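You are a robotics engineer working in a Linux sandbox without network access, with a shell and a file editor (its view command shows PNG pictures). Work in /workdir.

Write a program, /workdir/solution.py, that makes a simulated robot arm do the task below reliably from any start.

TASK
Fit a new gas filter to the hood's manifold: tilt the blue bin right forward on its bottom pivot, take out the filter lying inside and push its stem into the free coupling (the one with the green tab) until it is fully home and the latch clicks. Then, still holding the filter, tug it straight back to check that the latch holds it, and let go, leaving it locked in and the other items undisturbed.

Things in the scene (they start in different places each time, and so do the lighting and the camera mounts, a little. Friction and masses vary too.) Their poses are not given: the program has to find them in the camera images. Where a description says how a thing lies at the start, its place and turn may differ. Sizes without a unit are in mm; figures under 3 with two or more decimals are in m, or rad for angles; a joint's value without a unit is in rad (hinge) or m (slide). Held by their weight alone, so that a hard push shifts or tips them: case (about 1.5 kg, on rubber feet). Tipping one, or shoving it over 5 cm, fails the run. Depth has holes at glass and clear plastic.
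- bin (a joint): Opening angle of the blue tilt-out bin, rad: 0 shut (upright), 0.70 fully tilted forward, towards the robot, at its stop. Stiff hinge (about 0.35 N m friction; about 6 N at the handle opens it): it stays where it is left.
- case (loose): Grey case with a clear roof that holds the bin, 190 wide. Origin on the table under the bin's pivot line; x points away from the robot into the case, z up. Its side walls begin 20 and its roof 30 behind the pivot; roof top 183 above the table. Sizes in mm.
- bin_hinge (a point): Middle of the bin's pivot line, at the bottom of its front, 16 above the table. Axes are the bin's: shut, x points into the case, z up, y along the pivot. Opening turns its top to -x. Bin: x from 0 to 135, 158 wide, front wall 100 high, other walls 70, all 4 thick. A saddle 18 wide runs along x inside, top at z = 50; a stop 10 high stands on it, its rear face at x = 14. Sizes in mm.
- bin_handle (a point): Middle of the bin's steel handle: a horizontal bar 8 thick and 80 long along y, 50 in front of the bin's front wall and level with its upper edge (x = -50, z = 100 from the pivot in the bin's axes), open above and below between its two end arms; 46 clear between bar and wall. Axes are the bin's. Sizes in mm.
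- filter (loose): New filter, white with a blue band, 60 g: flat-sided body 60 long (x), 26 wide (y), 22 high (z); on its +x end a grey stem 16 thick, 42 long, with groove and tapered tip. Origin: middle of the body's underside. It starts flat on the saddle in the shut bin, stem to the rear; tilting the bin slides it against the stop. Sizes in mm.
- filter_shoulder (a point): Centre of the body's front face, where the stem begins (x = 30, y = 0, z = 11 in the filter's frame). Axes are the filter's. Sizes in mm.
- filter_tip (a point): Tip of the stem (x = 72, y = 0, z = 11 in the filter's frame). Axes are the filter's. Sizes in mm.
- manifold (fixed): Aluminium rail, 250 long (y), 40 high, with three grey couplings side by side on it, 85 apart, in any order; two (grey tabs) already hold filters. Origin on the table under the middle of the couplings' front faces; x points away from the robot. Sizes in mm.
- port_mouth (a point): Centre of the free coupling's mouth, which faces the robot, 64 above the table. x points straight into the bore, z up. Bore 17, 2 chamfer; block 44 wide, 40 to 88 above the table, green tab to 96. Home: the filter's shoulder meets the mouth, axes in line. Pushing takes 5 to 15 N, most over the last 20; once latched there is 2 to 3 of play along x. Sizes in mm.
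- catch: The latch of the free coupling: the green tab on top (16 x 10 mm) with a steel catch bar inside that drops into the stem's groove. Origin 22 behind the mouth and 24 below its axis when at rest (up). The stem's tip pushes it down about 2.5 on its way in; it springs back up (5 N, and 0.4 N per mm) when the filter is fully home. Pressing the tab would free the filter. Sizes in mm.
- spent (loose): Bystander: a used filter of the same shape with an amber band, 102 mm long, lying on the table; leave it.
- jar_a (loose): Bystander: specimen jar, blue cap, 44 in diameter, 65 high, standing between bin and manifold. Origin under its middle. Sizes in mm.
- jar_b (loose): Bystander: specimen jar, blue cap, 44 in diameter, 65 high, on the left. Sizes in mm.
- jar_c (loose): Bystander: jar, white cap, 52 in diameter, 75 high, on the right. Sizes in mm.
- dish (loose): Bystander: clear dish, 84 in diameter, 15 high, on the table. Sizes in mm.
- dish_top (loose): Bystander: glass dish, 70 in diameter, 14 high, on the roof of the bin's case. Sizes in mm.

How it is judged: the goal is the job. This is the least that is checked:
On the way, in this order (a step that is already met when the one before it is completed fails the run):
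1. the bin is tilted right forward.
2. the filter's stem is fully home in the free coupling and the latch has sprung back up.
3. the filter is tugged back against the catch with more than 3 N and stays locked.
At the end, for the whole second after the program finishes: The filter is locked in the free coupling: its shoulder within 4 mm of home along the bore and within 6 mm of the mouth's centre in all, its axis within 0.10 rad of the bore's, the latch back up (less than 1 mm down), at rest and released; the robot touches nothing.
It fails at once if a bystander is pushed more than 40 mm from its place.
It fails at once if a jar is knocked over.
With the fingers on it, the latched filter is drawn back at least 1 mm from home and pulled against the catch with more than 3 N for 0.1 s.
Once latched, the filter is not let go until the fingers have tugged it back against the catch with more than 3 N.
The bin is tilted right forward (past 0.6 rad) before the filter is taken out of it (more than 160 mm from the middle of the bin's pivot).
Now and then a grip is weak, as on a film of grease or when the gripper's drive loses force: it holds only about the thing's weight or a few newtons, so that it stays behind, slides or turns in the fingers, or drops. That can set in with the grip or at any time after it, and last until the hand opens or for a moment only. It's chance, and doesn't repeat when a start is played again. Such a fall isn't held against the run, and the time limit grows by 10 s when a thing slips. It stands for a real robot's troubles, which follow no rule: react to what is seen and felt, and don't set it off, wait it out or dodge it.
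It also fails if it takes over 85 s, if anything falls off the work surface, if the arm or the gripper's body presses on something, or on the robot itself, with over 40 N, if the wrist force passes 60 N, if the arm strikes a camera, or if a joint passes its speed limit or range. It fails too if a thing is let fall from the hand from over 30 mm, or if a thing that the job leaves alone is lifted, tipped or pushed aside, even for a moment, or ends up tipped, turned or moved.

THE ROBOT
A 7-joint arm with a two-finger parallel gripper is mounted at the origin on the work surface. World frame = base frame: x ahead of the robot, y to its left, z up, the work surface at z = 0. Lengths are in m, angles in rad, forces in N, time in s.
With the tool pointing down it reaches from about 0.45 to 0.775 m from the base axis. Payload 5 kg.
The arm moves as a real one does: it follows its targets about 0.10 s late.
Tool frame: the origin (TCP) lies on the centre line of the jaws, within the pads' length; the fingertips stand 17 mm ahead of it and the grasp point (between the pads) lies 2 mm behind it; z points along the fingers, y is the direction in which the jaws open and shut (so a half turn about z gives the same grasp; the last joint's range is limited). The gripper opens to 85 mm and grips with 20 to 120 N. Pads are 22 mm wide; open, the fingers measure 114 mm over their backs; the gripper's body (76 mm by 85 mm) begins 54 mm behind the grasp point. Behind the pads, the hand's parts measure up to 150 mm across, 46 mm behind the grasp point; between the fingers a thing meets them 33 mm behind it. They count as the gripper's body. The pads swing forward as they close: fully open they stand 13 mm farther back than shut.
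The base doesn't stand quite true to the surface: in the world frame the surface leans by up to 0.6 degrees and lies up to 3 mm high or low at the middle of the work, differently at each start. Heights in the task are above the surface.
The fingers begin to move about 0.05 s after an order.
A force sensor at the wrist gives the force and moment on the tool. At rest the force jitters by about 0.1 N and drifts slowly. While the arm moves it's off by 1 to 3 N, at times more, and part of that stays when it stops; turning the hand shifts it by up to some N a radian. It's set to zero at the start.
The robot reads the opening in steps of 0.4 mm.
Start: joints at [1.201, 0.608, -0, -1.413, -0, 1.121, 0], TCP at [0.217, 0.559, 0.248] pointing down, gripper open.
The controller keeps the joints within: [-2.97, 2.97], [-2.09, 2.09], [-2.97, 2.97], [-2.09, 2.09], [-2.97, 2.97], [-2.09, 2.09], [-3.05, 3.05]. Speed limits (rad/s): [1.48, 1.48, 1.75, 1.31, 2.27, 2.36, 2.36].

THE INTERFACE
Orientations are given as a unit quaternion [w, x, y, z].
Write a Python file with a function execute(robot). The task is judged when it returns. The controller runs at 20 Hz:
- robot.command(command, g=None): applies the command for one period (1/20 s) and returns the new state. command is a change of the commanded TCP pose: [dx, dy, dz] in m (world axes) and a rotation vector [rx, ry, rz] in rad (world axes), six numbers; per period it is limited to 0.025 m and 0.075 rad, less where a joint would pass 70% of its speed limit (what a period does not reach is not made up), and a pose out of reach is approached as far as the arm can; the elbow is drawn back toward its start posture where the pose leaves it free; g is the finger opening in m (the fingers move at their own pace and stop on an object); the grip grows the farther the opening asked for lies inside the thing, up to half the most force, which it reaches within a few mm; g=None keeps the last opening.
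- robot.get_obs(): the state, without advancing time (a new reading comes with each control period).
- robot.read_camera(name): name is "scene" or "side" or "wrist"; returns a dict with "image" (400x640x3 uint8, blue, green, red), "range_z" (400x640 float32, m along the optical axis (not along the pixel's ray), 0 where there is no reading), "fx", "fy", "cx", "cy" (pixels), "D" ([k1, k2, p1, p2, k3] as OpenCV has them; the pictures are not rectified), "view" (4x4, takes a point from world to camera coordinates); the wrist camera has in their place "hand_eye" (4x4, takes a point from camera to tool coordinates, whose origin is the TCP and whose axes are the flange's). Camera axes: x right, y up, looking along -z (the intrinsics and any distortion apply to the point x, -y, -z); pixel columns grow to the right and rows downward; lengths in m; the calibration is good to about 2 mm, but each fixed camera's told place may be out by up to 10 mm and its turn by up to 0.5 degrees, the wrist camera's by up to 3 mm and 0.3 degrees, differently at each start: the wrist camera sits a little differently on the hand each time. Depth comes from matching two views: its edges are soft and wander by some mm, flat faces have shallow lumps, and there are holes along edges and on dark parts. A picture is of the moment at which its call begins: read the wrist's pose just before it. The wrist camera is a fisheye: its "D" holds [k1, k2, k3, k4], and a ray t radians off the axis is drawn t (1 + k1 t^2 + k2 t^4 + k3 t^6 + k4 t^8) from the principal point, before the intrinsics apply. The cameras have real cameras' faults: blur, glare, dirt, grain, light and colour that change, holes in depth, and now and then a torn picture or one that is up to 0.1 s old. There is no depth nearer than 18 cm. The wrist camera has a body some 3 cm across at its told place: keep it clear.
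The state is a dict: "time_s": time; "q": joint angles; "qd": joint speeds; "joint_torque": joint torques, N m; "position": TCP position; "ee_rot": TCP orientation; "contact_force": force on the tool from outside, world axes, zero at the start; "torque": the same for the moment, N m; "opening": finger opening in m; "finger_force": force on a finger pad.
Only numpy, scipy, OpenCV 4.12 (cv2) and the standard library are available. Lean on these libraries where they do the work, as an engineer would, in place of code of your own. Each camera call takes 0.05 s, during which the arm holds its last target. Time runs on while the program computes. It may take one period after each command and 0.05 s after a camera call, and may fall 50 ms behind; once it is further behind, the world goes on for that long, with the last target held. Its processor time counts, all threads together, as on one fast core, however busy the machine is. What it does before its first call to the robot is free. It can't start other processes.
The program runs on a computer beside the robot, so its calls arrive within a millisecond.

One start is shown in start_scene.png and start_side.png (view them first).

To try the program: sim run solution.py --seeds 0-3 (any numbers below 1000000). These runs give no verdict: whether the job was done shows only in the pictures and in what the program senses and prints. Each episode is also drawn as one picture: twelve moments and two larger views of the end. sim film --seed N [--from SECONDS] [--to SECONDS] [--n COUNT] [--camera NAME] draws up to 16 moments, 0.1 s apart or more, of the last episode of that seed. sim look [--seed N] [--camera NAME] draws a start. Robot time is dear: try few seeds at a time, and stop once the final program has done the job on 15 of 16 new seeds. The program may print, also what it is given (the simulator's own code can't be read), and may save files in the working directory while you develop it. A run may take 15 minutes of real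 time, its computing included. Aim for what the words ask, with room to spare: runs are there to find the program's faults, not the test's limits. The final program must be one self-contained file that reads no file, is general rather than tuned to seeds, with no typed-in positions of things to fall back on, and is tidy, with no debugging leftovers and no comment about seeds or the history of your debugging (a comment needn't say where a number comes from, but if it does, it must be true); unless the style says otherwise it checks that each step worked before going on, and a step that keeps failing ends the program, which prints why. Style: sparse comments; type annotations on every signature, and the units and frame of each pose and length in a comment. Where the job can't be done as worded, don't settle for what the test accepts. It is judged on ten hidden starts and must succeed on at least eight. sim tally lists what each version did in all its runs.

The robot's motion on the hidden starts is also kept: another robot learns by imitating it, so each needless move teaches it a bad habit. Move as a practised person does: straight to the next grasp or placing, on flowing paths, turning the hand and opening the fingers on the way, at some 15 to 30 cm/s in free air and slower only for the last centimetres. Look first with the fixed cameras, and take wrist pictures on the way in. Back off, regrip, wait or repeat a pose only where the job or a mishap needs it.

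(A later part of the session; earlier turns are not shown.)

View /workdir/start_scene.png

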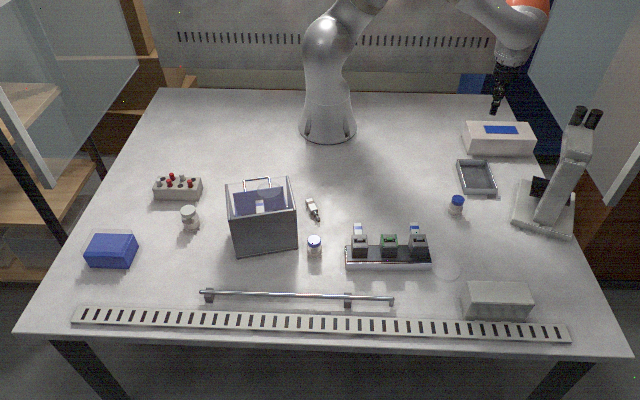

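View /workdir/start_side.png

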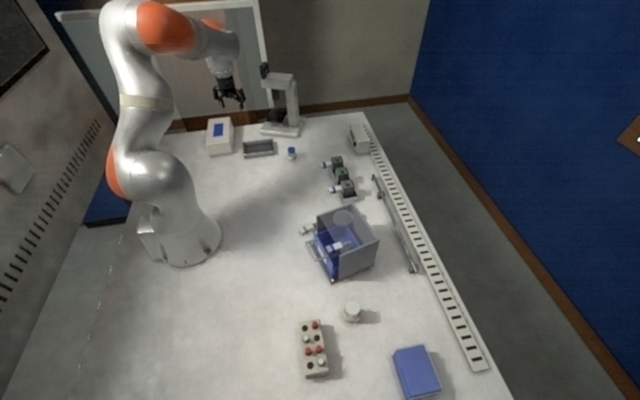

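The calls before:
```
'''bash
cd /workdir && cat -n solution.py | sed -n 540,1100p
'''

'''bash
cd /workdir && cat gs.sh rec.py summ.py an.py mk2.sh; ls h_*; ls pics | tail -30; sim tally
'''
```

```text
   540	
   541	
   542	def table_grasp(x: float, lean: float, yaw: float = 0.0) -> Pose:
   543	    """Hand in the filter frame, at x (m) along it, with the closing pads just clear of the table."""
   544	    return frame(x, yaw=yaw, pitch=lean) @ frame(z=0.0085 + 0.011 * abs(lean))
   545	
   546	
   547	def roomy_grasp(lying: Pose, points: Array) -> Pose:
   548	    """The table_grasp that keeps the hand clearest of the points (m, world) and its last joint in range."""
   549	    turn = np.clip(twist(lying), -2.8, 2.8) - twist(lying)
   550	    grasps = [table_grasp(x, lean, turn) for x in (GRIP_X, -0.02, 0.004, 0.018) for lean in (0.25, 0.4, 0.05, -0.2)]
   551	    points = points[norm(points[:, :2] - lying[:2, 3], axis=1) < 0.16]
   552	    hits = [sum(within(apply(inv(reachable(lying @ grasp)), points), *box).sum() for box in HAND_BOXES) // 20
   553	            for grasp in grasps]
   554	    if min(hits) > 2:
   555	        raise Failure("the fallen filter lies where the hand has no room")
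   556	    return grasps[int(np.argmin(hits))]
   557	
   558	
   559	class Job:
   560	    """The steps of the job, and what is known of the things so far."""
   561	
   562	    def __init__(self, robot: Any) -> None:
   563	        self.arm = Arm(robot)
   564	        self.scenery, self.hinge, self.port = self.find_things()
   565	        self.calibrate_wrist()
   566	        self.tilt = entry_tilt(self.scenery, self.port)
   567	        self.lying = self.saddle  # where the filter lay last
   568	        self.in_bin = True  # whether that is in the bin, or else on the table
   569	        self.size = FLAT
   570	        self.grasp = BIN_GRASP
   571	        self.held = inv(self.grasp)  # the filter's pose in the hand frame
   572	
   573	    @property
   574	    def saddle(self) -> Pose:
   575	        """Where the filter belongs in the open bin."""
   576	        return self.hinge @ frame(pitch=-BIN_OPEN) @ frame(*FILTER_IN_BIN)
   577	
   578	    @property
   579	    def table(self) -> float:
   580	        """World z of the table between case and manifold, m."""
   581	        return (self.hinge[2, 3] - HINGE_HEIGHT + self.port[2, 3] - PORT_HEIGHT) / 2
   582	
   583	    def run(self) -> None:
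   584	        self.open_bin()
   585	        self.reach_filter()
   586	        for _ in range(4):
   587	            try:
   588	                self.pick()
   589	                self.carry()
   590	                self.seat()
   591	                self.let_go()
   592	                return
   593	            except Slip as slip:
   594	                print(f"Picking the filter up again: {slip}.")
   595	                self.find_filter()
   596	        raise Failure("the filter keeps slipping")
   597	
   598	    # ------------------------------------------------------------ looking
   599	
   600	    def find_things(self) -> tuple[Array, Pose, Pose]:
   601	        for _ in range(3):
   602	            clouds = [table_cloud(self.arm.robot.read_camera(name)) for name in ("scene", "side")]
   603	            points, colours = (np.vstack(part) for part in zip(*clouds))
   604	            if found := survey(points, colours):
   605	                return points, *found
   606	        raise Failure("the fixed cameras do not show the case and the manifold")
   607	
   608	    def calibrate_wrist(self) -> None:
   609	        """Find how the camera sits on the hand from where it sees the open pads."""
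   610	        fits = []
   611	        for _ in range(4):
   612	            view = self.arm.look()
   613	            fits.append(view.fit(PAD_OUTLINE, view.hand, [0.007, 0.007, 0.003, EXACT, EXACT, EXACT]))
   614	            if fits[-1][1] > 0.75:
   615	                break
   616	        pads = best(fits, 0.5)
   617	        if pads is None:
   618	            raise Failure("the wrist camera does not show the open pads")
   619	        self.arm.mount_error = -apply(inv(view.hand), pads[:3, 3])
   620	
   621	    def home_in(self, guess: Pose, route: Callable[[Pose], list[Leg]], sight: Callable[[View, Pose], Pose | None],
   622	                marks: tuple[float, ...], ready: Callable[[], bool] = lambda: True) -> Pose | None:
   623	        """Go on along route(pose), looking at the marks (m from its end) until two sightings agree.
   624	
   625	        A single one is not trusted, as a picture taken under way may be stale or torn.
   626	        """
   627	        sightings: list[Pose] = []
   628	        for mark in marks + (0.0,) * 6:
   629	            self.arm.move(route(guess), leave=mark)
   630	            pose = sight(self.arm.look(), guess)
   631	            if pose is None:
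   632	                continue
   633	            if ready() and any(apart(pose, other) < 0.002 for other in sightings):
   634	                return pose
   635	            guess = pose
   636	            sightings.append(pose)
   637	        return None
   638	
   639	    def sight_handle(self, view: View, guess: Pose) -> Pose | None:
   640	        return best((view.fit(HANDLE_OUTLINE, guess @ frame(z=z), [0.026, 0.026, 0.004, 0.05, EXACT, EXACT])
   641	                     for z in (0, -0.007, 0.007)), 0.5, 0.7)
   642	
   643	    def sight_port(self, view: View, guess: Pose) -> Pose | None:
   644	        return best((view.fit(PORT_OUTLINE, guess @ frame(z=z), [0.026, 0.026, 0.004, 0.05, EXACT, EXACT])
   645	                     for z in (0, 0.005, -0.005, 0.01, -0.01)), 0.65, 0.8)
   646	
   647	    def sight_bin_angle(self, view: View) -> float | None:
   648	        pose = best((view.fit(HANDLE_OUTLINE, self.hinge @ frame(pitch=-angle), [EXACT] * 4 + [0.03, EXACT])
   649	                     for angle in np.linspace(0, BIN_OPEN, 29)), 0.4)
   650	        return None if pose is None else -coords(inv(self.hinge) @ pose)[4]
   651	
   652	    def sight_on_saddle(self, view: View, _: Pose) -> Pose | None:
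   653	        model = filter_on_blue(view.eye(self.saddle), FLAT)
   654	        return best((view.fit(model, self.saddle @ frame(yaw=yaw), [0.02, 0.012, 0.0003, 0.15, EXACT, EXACT])
   655	                     for yaw in (0, -0.12, 0.12)), 0.5)
   656	
   657	    def sight_in_bin(self, view: View, guess: Pose) -> Pose | None:
   658	        """The filter after a slip, when it may lie askew on the saddle or with its rear on the stop."""
   659	        guesses = [guess] + [self.saddle @ frame(z=0.03 * pitch, yaw=yaw, pitch=pitch)
   660	                             for yaw in (0, -0.15, 0.15, -0.3, 0.3) for pitch in (0, 0.17, 0.35)]
   661	        return best((view.fit(filter_on_blue(view.eye(g), FLAT), g, [0.018, 0.012, 0.001, 0.15, 0.02, 0.005])
   662	                     for g in guesses), 0.6, 0.75)
   663	
   664	    def sight_on_table(self, view: View, *guesses: Pose) -> Pose | None:
   665	        """The filter on the table; also notes which of its faces it lies on."""
   666	        fits = []
   667	        for size, guess in product((FLAT, ON_SIDE), guesses):
   668	            start = frame(z=(size[1] - self.size[1]) / 1000) @ guess
   669	            eye = view.eye(start)
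   670	            model = np.vstack([filter_anywhere(eye, size), outline(flank_lines(eye, size, -15, -5, -1, BLUE), 0.7)])
   671	            fits.append((*view.fit(model, start, [0.01, 0.01, 0.0005, 0.15, 0.001, 0.001]), size))
   672	        pose, match, size = max(fits, key=lambda fit: fit[1], default=(None, 0.0, FLAT))
   673	        if match < 0.55:
   674	            return None
   675	        self.size = size
   676	        return pose
   677	
   678	    def sight_held(self, view: View) -> Pose | None:
   679	        """The filter's pose in the hand frame; between the pads it can only slide and pitch.
   680	
   681	        The pose known so far stands unless the picture clearly speaks for another.
   682	        """
   683	        def fit(held: Pose, slide: float) -> tuple[Pose, float]:
   684	            guess = view.hand @ held
   685	            pose, match = view.fit(filter_anywhere(view.eye(guess), self.size), guess,
   686	                                   [slide, 0.0002, 0.001, EXACT, 0.02, EXACT])
   687	            return inv(view.hand) @ pose, match
   688	
   689	        def tip_moved(held: Pose) -> bool:
   690	            return norm(apply(held, TIP_X * X) - apply(self.held, TIP_X * X)) > 0.003
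   691	
   692	        held, match = fit(self.held, 0.002)
   693	        if match < 0.62 or tip_moved(held):
   694	            pivot = frame(z=-0.005)
   695	            other = best((fit(pivot @ frame(pitch=turn) @ inv(pivot) @ self.held @ frame(z=sag), 0.025)
   696	                          for turn in np.arange(-0.21, 1.7, 0.07) for sag in (0, -0.005)), max(0.55, match + 0.1))
   697	            if other is not None:
   698	                return fit(other, 0.002)[0]
   699	            if match < 0.55:
   700	                return None
   701	        return held if tip_moved(held) else self.held
   702	
   703	    def sight_slide(self) -> float | None:
   704	        """How far the band has moved along the filter's axis in the hand, m."""
   705	        for _ in range(3):
   706	            view = self.arm.look()
   707	            guess = view.hand @ self.held
   708	            pose = best([view.fit(outline(band_lines(self.size), 1.0), guess, [0.03] + [EXACT] * 5)], 0.35)
   709	            if pose is not None:
   710	                return coords(inv(guess) @ pose)[0]
   711	        return None
   712	
   713	    # ------------------------------------------------------------ the bin
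   714	
   715	    def hook(self, angle: float, gap: float = 0.0, lift: float = 0.0) -> Pose:
   716	        """Hand with its shut fingers gap (m) behind the bar and lift (m) above the hooking depth.
   717	
   718	        The fingers sink a little faster than the bar, so that friction helps to turn the bin.
   719	        """
   720	        x, _, z = apply(frame(pitch=-angle), BAR)
   721	        return self.hinge @ frame(x + 0.015 + gap, 0, z + 0.006 - 0.004 * angle / BIN_OPEN + lift, pitch=-0.15)
   722	
   723	    def reach_handle(self) -> None:
   724	        def route(hinge: Pose) -> list[Leg]:
   725	            self.hinge = hinge
   726	            return [(self.hook(0, 0.008, 0.04), BRISK)]
   727	
   728	        start, above = coords(self.arm.target), coords(self.hook(0, -0.01, 0.125))
   729	        middle = (start + above) / 2
   730	        middle[:2] *= 1.05 * norm(above[:2]) / norm(middle[:2])
   731	        self.arm.move([(frame(*middle), FAST), (frame(*above), FAST)] + route(self.hinge), JAWS_SHUT, 0.06)
   732	        hinge = self.home_in(self.hinge, route, self.sight_handle, (0.06, 0.025, 0.008))
   733	        if hinge is None:
   734	            raise Failure("the wrist camera does not find the handle")
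   735	        self.hinge = hinge
   736	
   737	    def pull_handle(self, angle: float) -> bool:
   738	        """Dip behind the bar at the bin's angle (rad) and draw it round; True if the bin's stop is felt."""
   739	        arm = self.arm
   740	        rest, pulls, at_stop = arm.force, [0.0], False
   741	        if not arm.feel([(self.hook(angle, 0.008, 0.02), BRISK), (self.hook(angle, 0.008), SLOW),
   742	                         (self.hook(angle), SLOW)], 12.0, leave=0.002):
   743	            return False
   744	        while not at_stop and pulls[-1] < 16.0 and angle < BIN_OPEN + 0.08:
   745	            angle += DT * min(0.3 + 0.1 * len(pulls), np.interp(angle, [0.54, 0.70], [0.9, 0.09]))
   746	            arm.step(self.hook(angle))
   747	            pulls.append(norm(arm.force - rest))
   748	            at_stop = angle > BIN_OPEN - 0.02 and pulls[-1] > np.median(pulls[-7:]) + 1.8
   749	        arm.step(arm.hand @ frame(0.003, 0, 0.001))  # at once, before the load tips the case
   750	        arm.speed = 0.03
   751	        return at_stop
   752	
   753	    def over_filter(self, lying: Pose) -> list[Leg]:
   754	        return [(reachable(lying @ self.grasp) @ frame(z=0.028), BRISK)]
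   755	
   756	    def open_bin(self) -> None:
   757	        arm, angle = self.arm, 0.0
   758	        self.reach_handle()
   759	        for _ in range(3):
   760	            if self.pull_handle(angle):
   761	                return
   762	            arm.move([(arm.target @ frame(z=0.06), BRISK), (self.hook(BIN_OPEN, 0.01, 0.12), BRISK)])
   763	            arm.hold(0.2)
   764	            angle = self.sight_bin_angle(arm.look())
   765	            if angle is None:
   766	                break
   767	            if angle > BIN_OPEN - 0.03:
   768	                return
   769	            arm.move([(self.hook(angle, 0.008, 0.06), BRISK), (self.hook(angle, 0.008, 0.02), BRISK)], leave=0.02)
   770	        raise Failure("the bin does not tilt right forward")
   771	
   772	    def reach_filter(self) -> None:
   773	        """Up out of the handle and over the front wall, opening the fingers on the way."""
   774	        onward = [(self.over_filter(self.saddle)[0][0] @ frame(z=0.027), BRISK)] + self.over_filter(self.saddle)
   775	        above = at_height(self.arm.target @ frame(-0.007), max(self.arm.target[2, 3], self.hinge[2, 3] + 0.12))
   776	        self.arm.move([(above, BRISK)] + onward, leave=0.09)
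   777	        self.arm.move(onward, JAWS_CLEAR, 0.03)
   778	        lying = self.home_in(self.saddle, self.over_filter, self.sight_on_saddle, (0.03, 0.008))
   779	        if lying is None:
   780	            self.find_filter()
   781	        else:
   782	            self.lying = lying
   783	
   784	    # ------------------------------------------------------------ the filter
   785	
   786	    def empty(self) -> bool:
   787	        return self.arm.state["opening"] < 0.016
   788	
   789	    def feeble(self) -> bool:
   790	        return self.arm.state["finger_force"] < FEEBLE
   791	
   792	    def carrying(self, filter_pose: Pose) -> Pose:
   793	        return filter_pose @ inv(self.held)
   794	
   795	    def close_on(self, lying: Pose) -> None:
   796	        """Grip, giving way to the pads, which swing forward as they tighten."""
   797	        arm, place = self.arm, self.arm.target
   798	        openings = [arm.state["opening"]]
   799	        for _ in range(20):
   800	            arm.step(place @ frame(z=0.0008 * (openings[-1] < 0.036)), JAWS_SHUT)
   801	            openings.append(arm.state["opening"])
   802	            if arm.state["finger_force"] > 30 or self.empty() or (len(openings) > 5 and np.ptp(openings[-4:]) < 0.001):
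   803	                break
   804	        self.held = inv(arm.target) @ lying
   805	
   806	    def pick(self) -> None:
   807	        arm = self.arm
   808	        if not arm.feel([(self.lying @ self.grasp, SLOW)], 10.0):
   809	            raise Slip("the hand met something on its way down")
   810	        self.close_on(self.lying)
   811	        if not 0.018 < arm.state["opening"] < 0.029:
   812	            raise Slip("the fingers did not close on its sides")
   813	        if self.feeble():
   814	            raise Slip("the fingers barely press on it")
   815	        self.size = ON_SIDE if arm.state["opening"] < 0.023 else FLAT
   816	        lifted = arm.target @ self.held @ frame(0.0005, 0, 0.034) if self.in_bin else frame(z=0.034) @ self.lying
   817	        if not arm.move([(self.carrying(lifted), BRISK)], leave=0.012, stop=self.empty):
   818	            raise Slip("it stayed behind")
   819	        slide = self.sight_slide()
   820	        if slide is None or abs(slide) > 0.003:
   821	            if not self.empty():
   822	                arm.feel([(self.carrying(self.lying), SLOW)], 5.0)
   823	            raise Slip("it moved in the fingers as it was lifted")
   824	
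   825	    def entering(self, head: Array) -> Pose:
   826	        """The filter's pose in the port frame with the stem's head at head (m, port frame).
   827	
   828	        The short head can swivel in the bore; the tilt is gone by the time the shank enters.
   829	        """
   830	        yaw, pitch = self.tilt * np.interp(head[0] + TIP_X - HEAD_X, [0.021, 0.025, 0.028, 0.033], [1, 0.5, 0.15, 0])
   831	        return frame(*head, yaw, pitch) @ frame(-HEAD_X)
   832	
   833	    def before_port(self, port: Pose) -> list[Leg]:
   834	        return [(self.carrying(port @ self.entering((HEAD_X - TIP_X - STANDOFF) * X)), BRISK)]
   835	
   836	    def carry(self) -> None:
   837	        """Out from under the roof, round the case's corner and down in front of the coupling."""
   838	        if self.in_bin:
   839	            across = apply(inv(self.hinge), self.port[:3, 3])[1]
   840	            way = [(self.lying @ frame(-0.004, 0, 0.058), BRISK),
   841	                   (self.hinge @ frame(-0.075, 0.03 * np.sign(across), 0.155, pitch=-0.45), FAST),
   842	                   (self.hinge @ frame(-0.075, np.clip(across, -0.17, 0.17), 0.155, pitch=-0.2), FAST)]
   843	        else:
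   844	            way = [(at_height(self.lying, CLEAR_HEIGHT if abs(twist(self.lying)) > 0.5 else 0.15), FAST)]
   845	            if not self.fit_to_insert():
   846	                self.arm.move([(self.carrying(way[0][0]), FAST)], leave=0.02, stop=self.empty)
   847	                self.set_down("it could only be reached with a grip that will not do for the push")
   848	        way.append((self.port @ frame(-TIP_X - 0.025, 0, 0.09), FAST))
   849	        legs = [(self.carrying(pose), speed) for pose, speed in way] + self.before_port(self.port)
   850	        if not self.arm.move(legs, leave=0.06, stop=self.empty):
   851	            raise Slip("it dropped")
   852	        self.line_up((0.04, 0.012))
   853	
   854	    def fit_to_insert(self) -> bool:
   855	        """Whether the filter sits in the fingers so that the hand can push it home."""
   856	        x, _, z, _, lean, _ = coords(inv(self.held))
   857	        hand = self.before_port(self.port)[0][0]
   858	        return (-0.026 < x < -0.002 and -0.004 < z < 0.016 and -0.25 < lean < 0.7
   859	                and np.allclose(reachable(hand), hand, atol=0.01))
   860	
   861	    def line_up(self, marks: tuple[float, ...]) -> None:
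   862	        """Bring the tip before the mouth, measuring both the coupling and the filter in the hand."""
   863	        steady = False
   864	
   865	        def sight(view: View, guess: Pose) -> Pose | None:
   866	            nonlocal steady
   867	            if self.empty():
   868	                raise Slip("it dropped")
   869	            held = self.sight_held(view)
   870	            steady = held is self.held
   871	            if held is not None:
   872	                self.held = held
   873	            if not self.fit_to_insert():
   874	                self.set_down("it slid or turned too far")
   875	            return self.sight_port(view, guess)
   876	
   877	        def route(port: Pose) -> list[Leg]:
   878	            return self.before_port(port @ frame(z=0.02))
   879	
   880	        port = self.home_in(self.port, route, sight, marks, lambda: steady)
   881	        if port is None:
   882	            self.set_down("it could not be lined up with the coupling")
   883	        self.port = port
   884	        self.arm.move(self.before_port(port))
   885	
   886	    # ------------------------------------------------------------ the coupling
   887	
   888	    def gap(self) -> float:
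   889	        """Distance of the shoulder from home, m."""
   890	        return -apply(inv(self.port) @ self.arm.hand @ self.held, SHOULDER_X * X)[0]
   891	
   892	    def slide(self, speed: float, rest: Array) -> float:
   893	        """One step along the bore (m/s), yielding sideways; the force along it less rest, N."""
   894	        force = (self.arm.force - rest) @ self.port[:3, :3]
   895	        head = apply(inv(self.port) @ self.arm.target @ self.held, HEAD_X * X)
   896	        head += np.r_[speed * DT, 4e-5 * (force[1:] - np.clip(force[1:], -1, 1))]
   897	        self.arm.step(self.carrying(self.port @ self.entering(head)))
   898	        return (self.arm.force - rest) @ self.port[:3, 0]
   899	
   900	    def push(self, rest: Array) -> bool:
   901	        """Push until the shoulder bears on the mouth; False if it jams or the grip gives."""
   902	        drag = load = 0.0
   903	        for _ in range(160):
   904	            gap = self.gap()
   905	            speed = np.interp(gap, [0.003, 0.010, 0.032, 0.044, 0.052], [0.009, 0.035, 0.035, 0.025, 0.035])
   906	            if self.tilt.any() and gap < 0.028:
   907	                speed = min(speed, 0.012)
   908	            load = -self.slide(min(speed, 0.004 + 0.002 * max(0.0, 22 - load)), rest)
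   909	            if gap > 0.003:
   910	                drag = max(0.8 * drag, load)
   911	            elif load > np.clip(drag + 5, 9, 22):
   912	                return True
   913	            if load > (14 if gap > 0.032 else 26) or gap < -0.004 or self.empty():
   914	                break
   915	            if 0.007 < gap < 0.011 and self.feeble():  # once latched, it could not be let go without the tug
   916	                break
   917	        return False
   918	
   919	    def tug(self, rest: Array) -> bool:
   920	        """Draw back through the play and pull on the catch; False if the hand just comes away."""
   921	        start, pulls = self.gap(), []
   922	        while self.gap() - start < 0.0065 and len(pulls) < 60:
   923	            pull = pulls[-1] if pulls else 0.0
   924	            pulls.append(self.slide(-np.clip(0.0015 * (TUG - pull), -0.002, 0.014), rest))
   925	            if len(pulls) >= 6 and min(pulls[-6:]) > 0.7 * TUG and self.gap() - start > 0.001:
   926	                return True
   927	        return False
   928	
   929	    def regrip(self) -> None:
   930	        """Take a fresh grip on the filter while the bore holds it."""
   931	        lying = self.arm.hand @ self.held
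   932	        x, _, z = (inv(lying) @ self.arm.target)[:3, 3]
   933	        self.arm.open_jaws(0.033)
   934	        if abs(x - self.grasp[0, 3]) > 0.004 or abs(z - self.grasp[2, 3]) > 0.003:
   935	            self.arm.move([(lying @ self.grasp, SLOW)])
   936	        self.close_on(lying)
   937	
   938	    def slid(self, rest: Array) -> bool:
   939	        """See where the filter now sits in the fingers, and whether that has changed."""
   940	        slide = None if self.empty() else self.sight_slide()
   941	        if slide is None:
   942	            self.withdraw(rest)
   943	            self.set_down("it was lost from sight at the coupling")
   944	        self.held = self.held @ frame(slide)
   945	        return abs(slide) > 0.002
   946	
   947	    def withdraw(self, rest: Array) -> None:
   948	        for _ in range(120):
   949	            if self.gap() > TIP_X - SHOULDER_X + STANDOFF - 0.004:
   950	                return
   951	            if self.slide(-0.015 if self.tilt.any() else -0.04, rest) > 20.0:
   952	                break
   953	        raise Failure("the filter is stuck in the coupling")
   954	
   955	    def seat(self) -> None:
   956	        """Push the filter home and prove the latch, mending the grip if it gives."""
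   957	        self.arm.hold(DT)
   958	        rest = self.arm.force
   959	        for attempt in range(5):
   960	            home = self.push(rest)
   961	            weak = not home and (self.slid(rest) or self.feeble())
   962	            if home or self.gap() < (0.004 if weak else 0.007):
   963	                if self.tug(rest):
   964	                    return
   965	                if (self.slid(rest) and not home) or weak:
   966	                    self.regrip()
   967	            elif weak and self.gap() < 0.012:
   968	                self.regrip()
   969	            else:
   970	                self.withdraw(rest)
   971	                if weak and self.slid(rest) and self.gap() < 0.03:
   972	                    self.regrip()
   973	                elif weak:
   974	                    self.set_down("the grip is too weak to push it in")
   975	                elif attempt:
   976	                    self.set_down("it will not go in as it is held")
   977	                else:
   978	                    self.line_up(())
   979	        raise Failure("the filter does not latch")
   980	
   981	    def let_go(self) -> None:
   982	        arm = self.arm
   983	        arm.move([(frame(*0.0035 * self.port[:3, 0]) @ arm.target, 0.025)])
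   984	        locked = self.port @ frame(z=-0.0005, pitch=-0.04) @ frame(-SHOULDER_X - 0.001)  # sags in the bore
   985	        arm.open_jaws(JAWS_CLEAR)
   986	        arm.move([(frame(z=0.06) @ arm.target, BRISK)])
   987	        for _ in range(3):
   988	            view = arm.look()
   989	            pose = best([view.fit(outline(band_lines(self.size), 1.0), locked, [0.02] + [EXACT] * 5)], 0.5)
   990	            if pose is not None and apart(pose, locked) < 0.004:
   991	                print("The filter is locked in and held the tug.")
   992	                return
   993	        raise Failure("the filter is not seen at home in the coupling")
   994	
   995	    # ------------------------------------------------------------ mishaps
   996	
   997	    def set_down(self, why: str) -> NoReturn:
   998	        """Lay the filter on bare table, tip first if it hangs, to be gripped afresh."""
   999	        arm = self.arm
  1000	        if not self.empty():
  1001	            x, y = clear_spot(self.scenery, self.hinge, self.port @ frame(-0.12))
  1002	            flat = frame(x, y, self.table + 0.013, np.arctan2(y, x))
  1003	            lean = coords(inv(self.held))[4]
  1004	            upright = reachable(frame(x, y, self.table, np.arctan2(y, x), np.clip(lean, 0.0, LEAN)) @ frame(GRIP_X))
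  1005	            droop = np.clip(coords(upright)[4] - lean, 0.0, 1.4)
  1006	            way = []
  1007	            for pitch in np.linspace(droop, 0, 5):
  1008	                hand = upright.copy()
  1009	                hand[:3, 3] = self.carrying(flat @ frame(TIP_X, pitch=pitch) @ frame(-TIP_X))[:3, 3]
  1010	                way.append((at_height(hand, max(hand[2, 3], self.table + 0.024)), SLOW))
  1011	            over = at_height(way[0][0], way[0][0][2, 3] + 0.03)
  1012	            height = max(arm.target[2, 3], over[2, 3] + 0.07)
  1013	            if arm.move([(at_height(arm.target, height), BRISK), (at_height(over, height), FAST), (over, BRISK)],
  1014	                        leave=0.01, stop=self.empty):
  1015	                arm.feel(way, 12.0)
  1016	            self.lying, self.in_bin, self.grasp = flat, False, table_grasp(GRIP_X, 0.25)
  1017	        raise Slip(why)
  1018	
  1019	    def find_filter(self) -> None:
  1020	        """Let go, find the filter on the saddle or the table, and bring the open hand over it."""
  1021	        arm = self.arm
  1022	        arm.open_jaws(JAWS_CLEAR)
  1023	        near = apart(arm.hand, self.lying) < 0.07
  1024	        if near:
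  1025	            arm.move(self.over_filter(self.lying))
  1026	            if self.close_in():
  1027	                return
  1028	        clear = [(arm.target @ frame(z=0.04), BRISK)] if near else []
  1029	        places = [arm.target, self.hinge, (self.hinge + self.port) / 2, self.port]
  1030	        for place in places:
  1031	            lookout = frame(yaw=bearing(place)) @ frame(0.43, 0, CLEAR_HEIGHT)
  1032	            arm.move(clear + [(at_height(clear[0][0] if clear else arm.target, CLEAR_HEIGHT), FAST), (lookout, FAST)])
  1033	            arm.hold(0.15)
  1034	            clear = []
  1035	            if self.spot_filter(arm.look()):
  1036	                over = self.over_filter(self.lying)[0][0]
  1037	                arm.move([(at_height(over @ frame(z=0.1), CLEAR_HEIGHT), FAST), (over @ frame(z=0.05), FAST),
  1038	                          (over, BRISK)], leave=0.05)
  1039	                if self.close_in():
  1040	                    return
  1041	        raise Failure("the filter is neither on the saddle nor in sight on the table")
  1042	
  1043	    def close_in(self) -> bool:
  1044	        sight = self.sight_in_bin if self.in_bin else self.sight_on_table
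  1045	        lying = self.home_in(self.lying, self.over_filter, sight, (0.05, 0.015))
  1046	        if lying is not None:
  1047	            self.lying = lying
  1048	        return lying is not None
  1049	
  1050	    def spot_filter(self, view: View) -> bool:
  1051	        """Look for the filter in a picture from above, and choose a grasp for it."""
  1052	        cloud = view.cloud()
  1053	        self.size = FLAT
  1054	        if (pose := self.sight_on_table(view, *filters_on_table(view, cloud, self.table))) is not None:
  1055	            self.in_bin, self.grasp = False, roomy_grasp(pose, cloud[cloud[..., 2] > self.table + 0.012])
  1056	        elif (pose := self.sight_in_bin(view, self.saddle)) is not None:
  1057	            self.in_bin, self.grasp = True, BIN_GRASP
  1058	        else:
  1059	            return False
  1060	        self.lying = pose
  1061	        return True
  1062	
  1063	
  1064	def execute(robot: Any) -> None:
  1065	    try:
  1066	        Job(robot).run()
  1067	    except Failure as failure:
  1068	        print(f"Stopped: {failure}.")
```

```text
sh go.sh $1 $2 | grep -v -e printed -e drawn | sed 's/(forces smoothed.*limit)//' | tee last.txt; python3 summ.py $(grep -o 'data/r.*pkl' last.txt)


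# ---- development recorder
import pickle as _pk, time as _tm, sys as _sys
_execute=execute; _fit=View.fit; _Job=Job
_L=dict(steps=[],shots=[],fits=[],notes=[])
def _who():
    f=_sys._getframe(2)
    while f and not f.f_code.co_qualname.startswith('Job.') or (f and f.f_code.co_name in('home_in',)): f=f.f_back
    return f.f_code.co_qualname.split('.')[1] if f else '?'
class _R:
    def __init__(s,r): s.r=r
    def get_obs(s): return s.r.get_obs()
    def command(s,c,g=None):
        c,g=_hack(s,c,g)
        o=s.r.command(c,g);_L['steps'].append((_who(),np.array(c),g,o));return o
    def read_camera(s,n):
        o=s.r.get_obs();c=s.r.read_camera(n);_L['shots'].append((n,_who(),o,c));return c
def _hack(s,c,g): return c,g
def _f(self,model,guess,spread):
    r=_fit(self,model,guess,spread);_L['fits'].append(dict(shot=len(_L['shots'])-1,who=_who(),model=model,guess=guess,spread=spread,pose=r[0],match=r[1],hand=self.hand,camera=self.camera));return r
View.fit=_f
_init=Job.__init__
def _i(s,r): _L['job']=s;_init(s,r)
Job.__init__=_i
def execute(robot):
    try:_execute(_R(robot))
    finally:
        j=_L.pop('job');_L['job']={k:v for k,v in j.__dict__.items() if k not in('arm','scenery')};_L['mount']=j.arm.mount_error
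        n=f'data/r{int(_tm.time()*1000)%10**8}_{int(abs(_L["shots"][0][3]["view"][0,3])*1e5)}.pkl';_pk.dump(_L,open(n,'wb'));print(n)
from an import *
import itertools
def grid(lo,hi,n=5): return np.array(list(itertools.product(*[np.linspace(a,b,n) for a,b in zip(lo,hi)])))/1000
def dist(P,lo,hi): return norm(np.maximum(np.maximum(np.array(lo)/1000-P,P-np.array(hi)/1000),0),axis=1).min()*1000
HB=np.vstack([grid((-20,-65,25),(20,65,55)),grid((-38,-43,56),(38,43,130)),[[.052*np.cos(a),.052*np.sin(a),z] for a in np.arange(0,6.3,.4) for z in(.14,.18,.22)]])
CAM=np.array([[.0705,-.022,.126]]);FIL=np.vstack([grid((-30,-13,-11),(30,13,11),3),[[x,r*np.cos(a),r*np.sin(a)] for x,r in((.046,.008),(.062,.008),(.072,.0045)) for a in np.arange(0,6.3,.8)]])
CASE=[((30,-95,162),(172,95,167)),((35,-85,167),(165,85,181)),((20,89,-16),(172,95,167)),((20,-95,-16),(172,-89,167))]
for fn in sys.argv[1:]:
    L=pickle.load(open(fn,'rb'));J=L['job'];H,P=J['hinge'],J['port'];S=L['steps']
    print('==',fn,'r %.3f'%norm(H[:2,3]),'port',coords(inv(H)@P)[[0,1,3]]*1000,'tilt',J.get('tilt',np.zeros(2))*1000,'held',coords(inv(J['held']))*1000,'mount',L['mount']*1000)
    B={}
    for f in L['fits']:
        k=(f['shot'],f['who'],f['spread'][0]<.001);B[k]=max(B.get(k,0),f['match'])
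    print('  ',' '.join('%s:%.2f'%(k[1].replace('sight_','')[:6],m) for k,m in B.items()))
    F={}
    for w,c,g,o in S: F[w]=max(F.get(w,0),norm(o['contact_force']))
    print('   F',' '.join('%s:%.1f'%k for k in F.items()))
    cl=[(min(dist(apply(inv(H)@hand(o),HB),*b) for b in CASE),min(dist(apply(inv(H)@hand(o),CAM),*b) for b in CASE)-15,min(dist(apply(inv(H)@hand(o)@J['held'],FIL),*b) for b in CASE) if w in('carry',) else 999) for w,c,g,o in S]
    sl=[o for w,c,g,o in S if w=='slide'];pl=[o for w,c,g,o in S if w=='pull_handle']
    if sl:
        gap=np.array([-apply(inv(P)@hand(o)@J['held'],.03*X)[0]*1000 for o in sl]);f=np.array([(o['contact_force']-sl[0]['contact_force'])@P[:3,:3] for o in sl]);k=gap.argmin()
        print('   home gap %.1f push %.1f drag %.1f lat'%(gap[k],-f[:,0].min(),-f[:k][gap[:k]>2,0].min()),abs(f[:k,1:]).max(0),'tug %.1f for %.2fs back %.1f'%(f[:,0].max(),(f[k:,0]>6).sum()*.05,gap[-1]-gap[k]),'dyz',(coords(inv(P)@hand(sl[k])@J['held'])*1000)[1:3])
    print('   clear hand/cam/filter',np.min(cl,0),'pull end',coords(inv(H)@hand(pl[-1]))[[0,2]]*1000,'qd',np.max([abs(s[3]['qd'])/JOINT_SPEED for s in S],0)*100,'q4 %.3f'%min(s[3]['q'][3] for s in S),'minfinger',min([o['finger_force'] for w,c,g,o in S if w in('carry','slide')] or [0]).__round__())
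import pickle,sys,numpy as np,cv2
from solution import *
np.set_printoptions(suppress=True,linewidth=220,precision=1)
def hand(o):
    T=frame(*o['position']);T[:3,:3]=Rotation.from_quat(np.roll(o['ee_rot'],-1)).as_matrix();return T@FLIP
def tile(L,n):
    L=L+[L[0]*0]*(-len(L)%n);return np.vstack([np.hstack(L[i:i+n]) for i in range(0,len(L),n)])
def view(L,i): n,w,o,c=L['shots'][i];return View(c,hand(o),L['mount'] if w!='calibrate_wrist' else np.zeros(3))
def show(v,pose,model,size=380,txt=''):
    u=v.pixels(pose,model[:,:3]);c=(u.min(0)+u.max(0))/2;S=min(8,size/(np.ptp(u,axis=0).max()+40))
    A=np.array([[S,0,size/2-S*c[0]],[0,S,size/2-S*c[1]]]);im=cv2.warpAffine(v.shot['image'],A,(size,size),flags=cv2.INTER_CUBIC)
    im=cv2.convertScaleAbs(im,alpha=220/np.percentile(im,98))
    for a in u: cv2.circle(im,tuple((A@[*a,1]).round().astype(int).tolist()),1,(0,0,255),-1)
    cv2.putText(im,txt,(3,15),0,.5,(0,255,255));return im
def trace(L,who,ref,every=1):
    T=hand(L['shots'][0][2])
    for k,(w,c,g,o) in enumerate(L['steps']):
        T=T.copy();T[:3,3]+=c[:3];T[:3,:3]=Rotation.from_rotvec(c[3:]).as_matrix()@T[:3,:3]
        if w in who and k%every==0: print(w[:6],'%.2f'%o['time_s'],coords(inv(ref)@hand(o))*1000,'lag',(T-hand(o))[:3,3]@ref[:3,:3]*1000,'F',o['contact_force']@ref[:3,:3],'M',o['torque']@ref[:3,:3]*100,'%.1f %.0f'%(o['opening']*1000,o['finger_force']))
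if __name__=='__main__':
    L=pickle.load(open(sys.argv[1],'rb'));R=[];print('mount',L['mount']*1000)
    B={}
    for f in L['fits']:
        k=(f['shot'],f['who'],abs(len(f['model'])-98)<3)
        if k not in B or f['match']>B[k]['match']:B[k]=f
    for f in B.values():
        print(f['who'],'%.2f'%L['shots'][f['shot']][2]['time_s'],coords(f['pose'])*1000,'d',coords(inv(f['guess'])@f['pose'])*1000,round(f['match'],2))
        R.append(show(view(L,f['shot']),f['pose'],f['model'],txt=f['who']+' %.2f'%f['match']))
    cv2.imwrite('a.png',tile(R,5));cv2.imwrite('b.png',tile([s[3]['image'] for s in L['shots'][2:]],3))
    for w in sys.argv[2:]: trace(L,[w],L['job']['hinge' if w in('pull_handle','pick','close_on','reach_handle','open_bin') else 'port'])
sh mk.sh "$@"; sed -i "s/o=s.r.command/o=s.r.command/" h_$1.py
cat >> h_$1.py <<EOF
Job.feeble=lambda s:False
EOF
h_drop.py
h_jolt.py
h_push.py
h_side.py
h_stay.py
h_tug.py
h_turn.py
film_72_21.png
film_73_22.png
film_74_23.png
film_75_24.png
film_76_25.png
film_77_26.png
film_78_27.png
film_9_5.png
look_1.png
look_10.png
look_11.png
look_12.png
look_13.png
look_14.png
look_15.png
look_16.png
look_17.png
look_18.png
look_19.png
look_2.png
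look_20.png
look_21.png
look_3.png
look_4.png
look_5.png
look_6.png
look_7.png
look_8.png
look_9.png
part_0_5.png
versions 1-10: 66 runs
version 11, dev.py: 1 runs, on seeds 20; peak wrist force 8 N, highest fall 111 mm, largest shift of a thing to be left alone 0 mm
version 12, dev.py: 1 runs, on seeds 21; peak wrist force 11 N, highest fall 0 mm, largest shift of a thing to be left alone 0 mm
version 13, dev.py: 1 runs, on seeds 22; peak wrist force 17 N, highest fall 0 mm, largest shift of a thing to be left alone 0 mm
version 14, dev.py: 1 runs, on seeds 138; peak wrist force 18 N, highest fall 0 mm, largest shift of a thing to be left alone 0 mm
version 15, dev.py: 1 runs, on seeds 20; peak wrist force 16 N, highest fall 110 mm, largest shift of a thing to be left alone 0 mm
version 16, dev.py: 1 runs, on seeds 21; peak wrist force 16 N, highest fall 98 mm, largest shift of a thing to be left alone 0 mm
version 17, dev.py: 1 runs, on seeds 22; peak wrist force 14 N, highest fall 0 mm, largest shift of a thing to be left alone 0 mm
version 18, dev.py: 1 runs, on seeds 23; peak wrist force 13 N, highest fall 46 mm, largest shift of a thing to be left alone 0 mm
version 19, dev.py: 1 runs, on seeds 24; peak wrist force 15 N, highest fall 0 mm, largest shift of a thing to be left alone 0 mm
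version 20, dev.py: 1 runs, on seeds 25; peak wrist force 11 N, highest fall 10 mm, largest shift of a thing to be left alone 0 mm
version 21, dev.py: 1 runs, on seeds 26; peak wrist force 14 N, highest fall 0 mm, largest shift of a thing to be left alone 0 mm
version 22, dev.py: 1 runs, on seeds 27; peak wrist force 7 N, highest fall 66 mm, largest shift of a thing to be left alone 0 mm
The program as it stands hasn't run.
```

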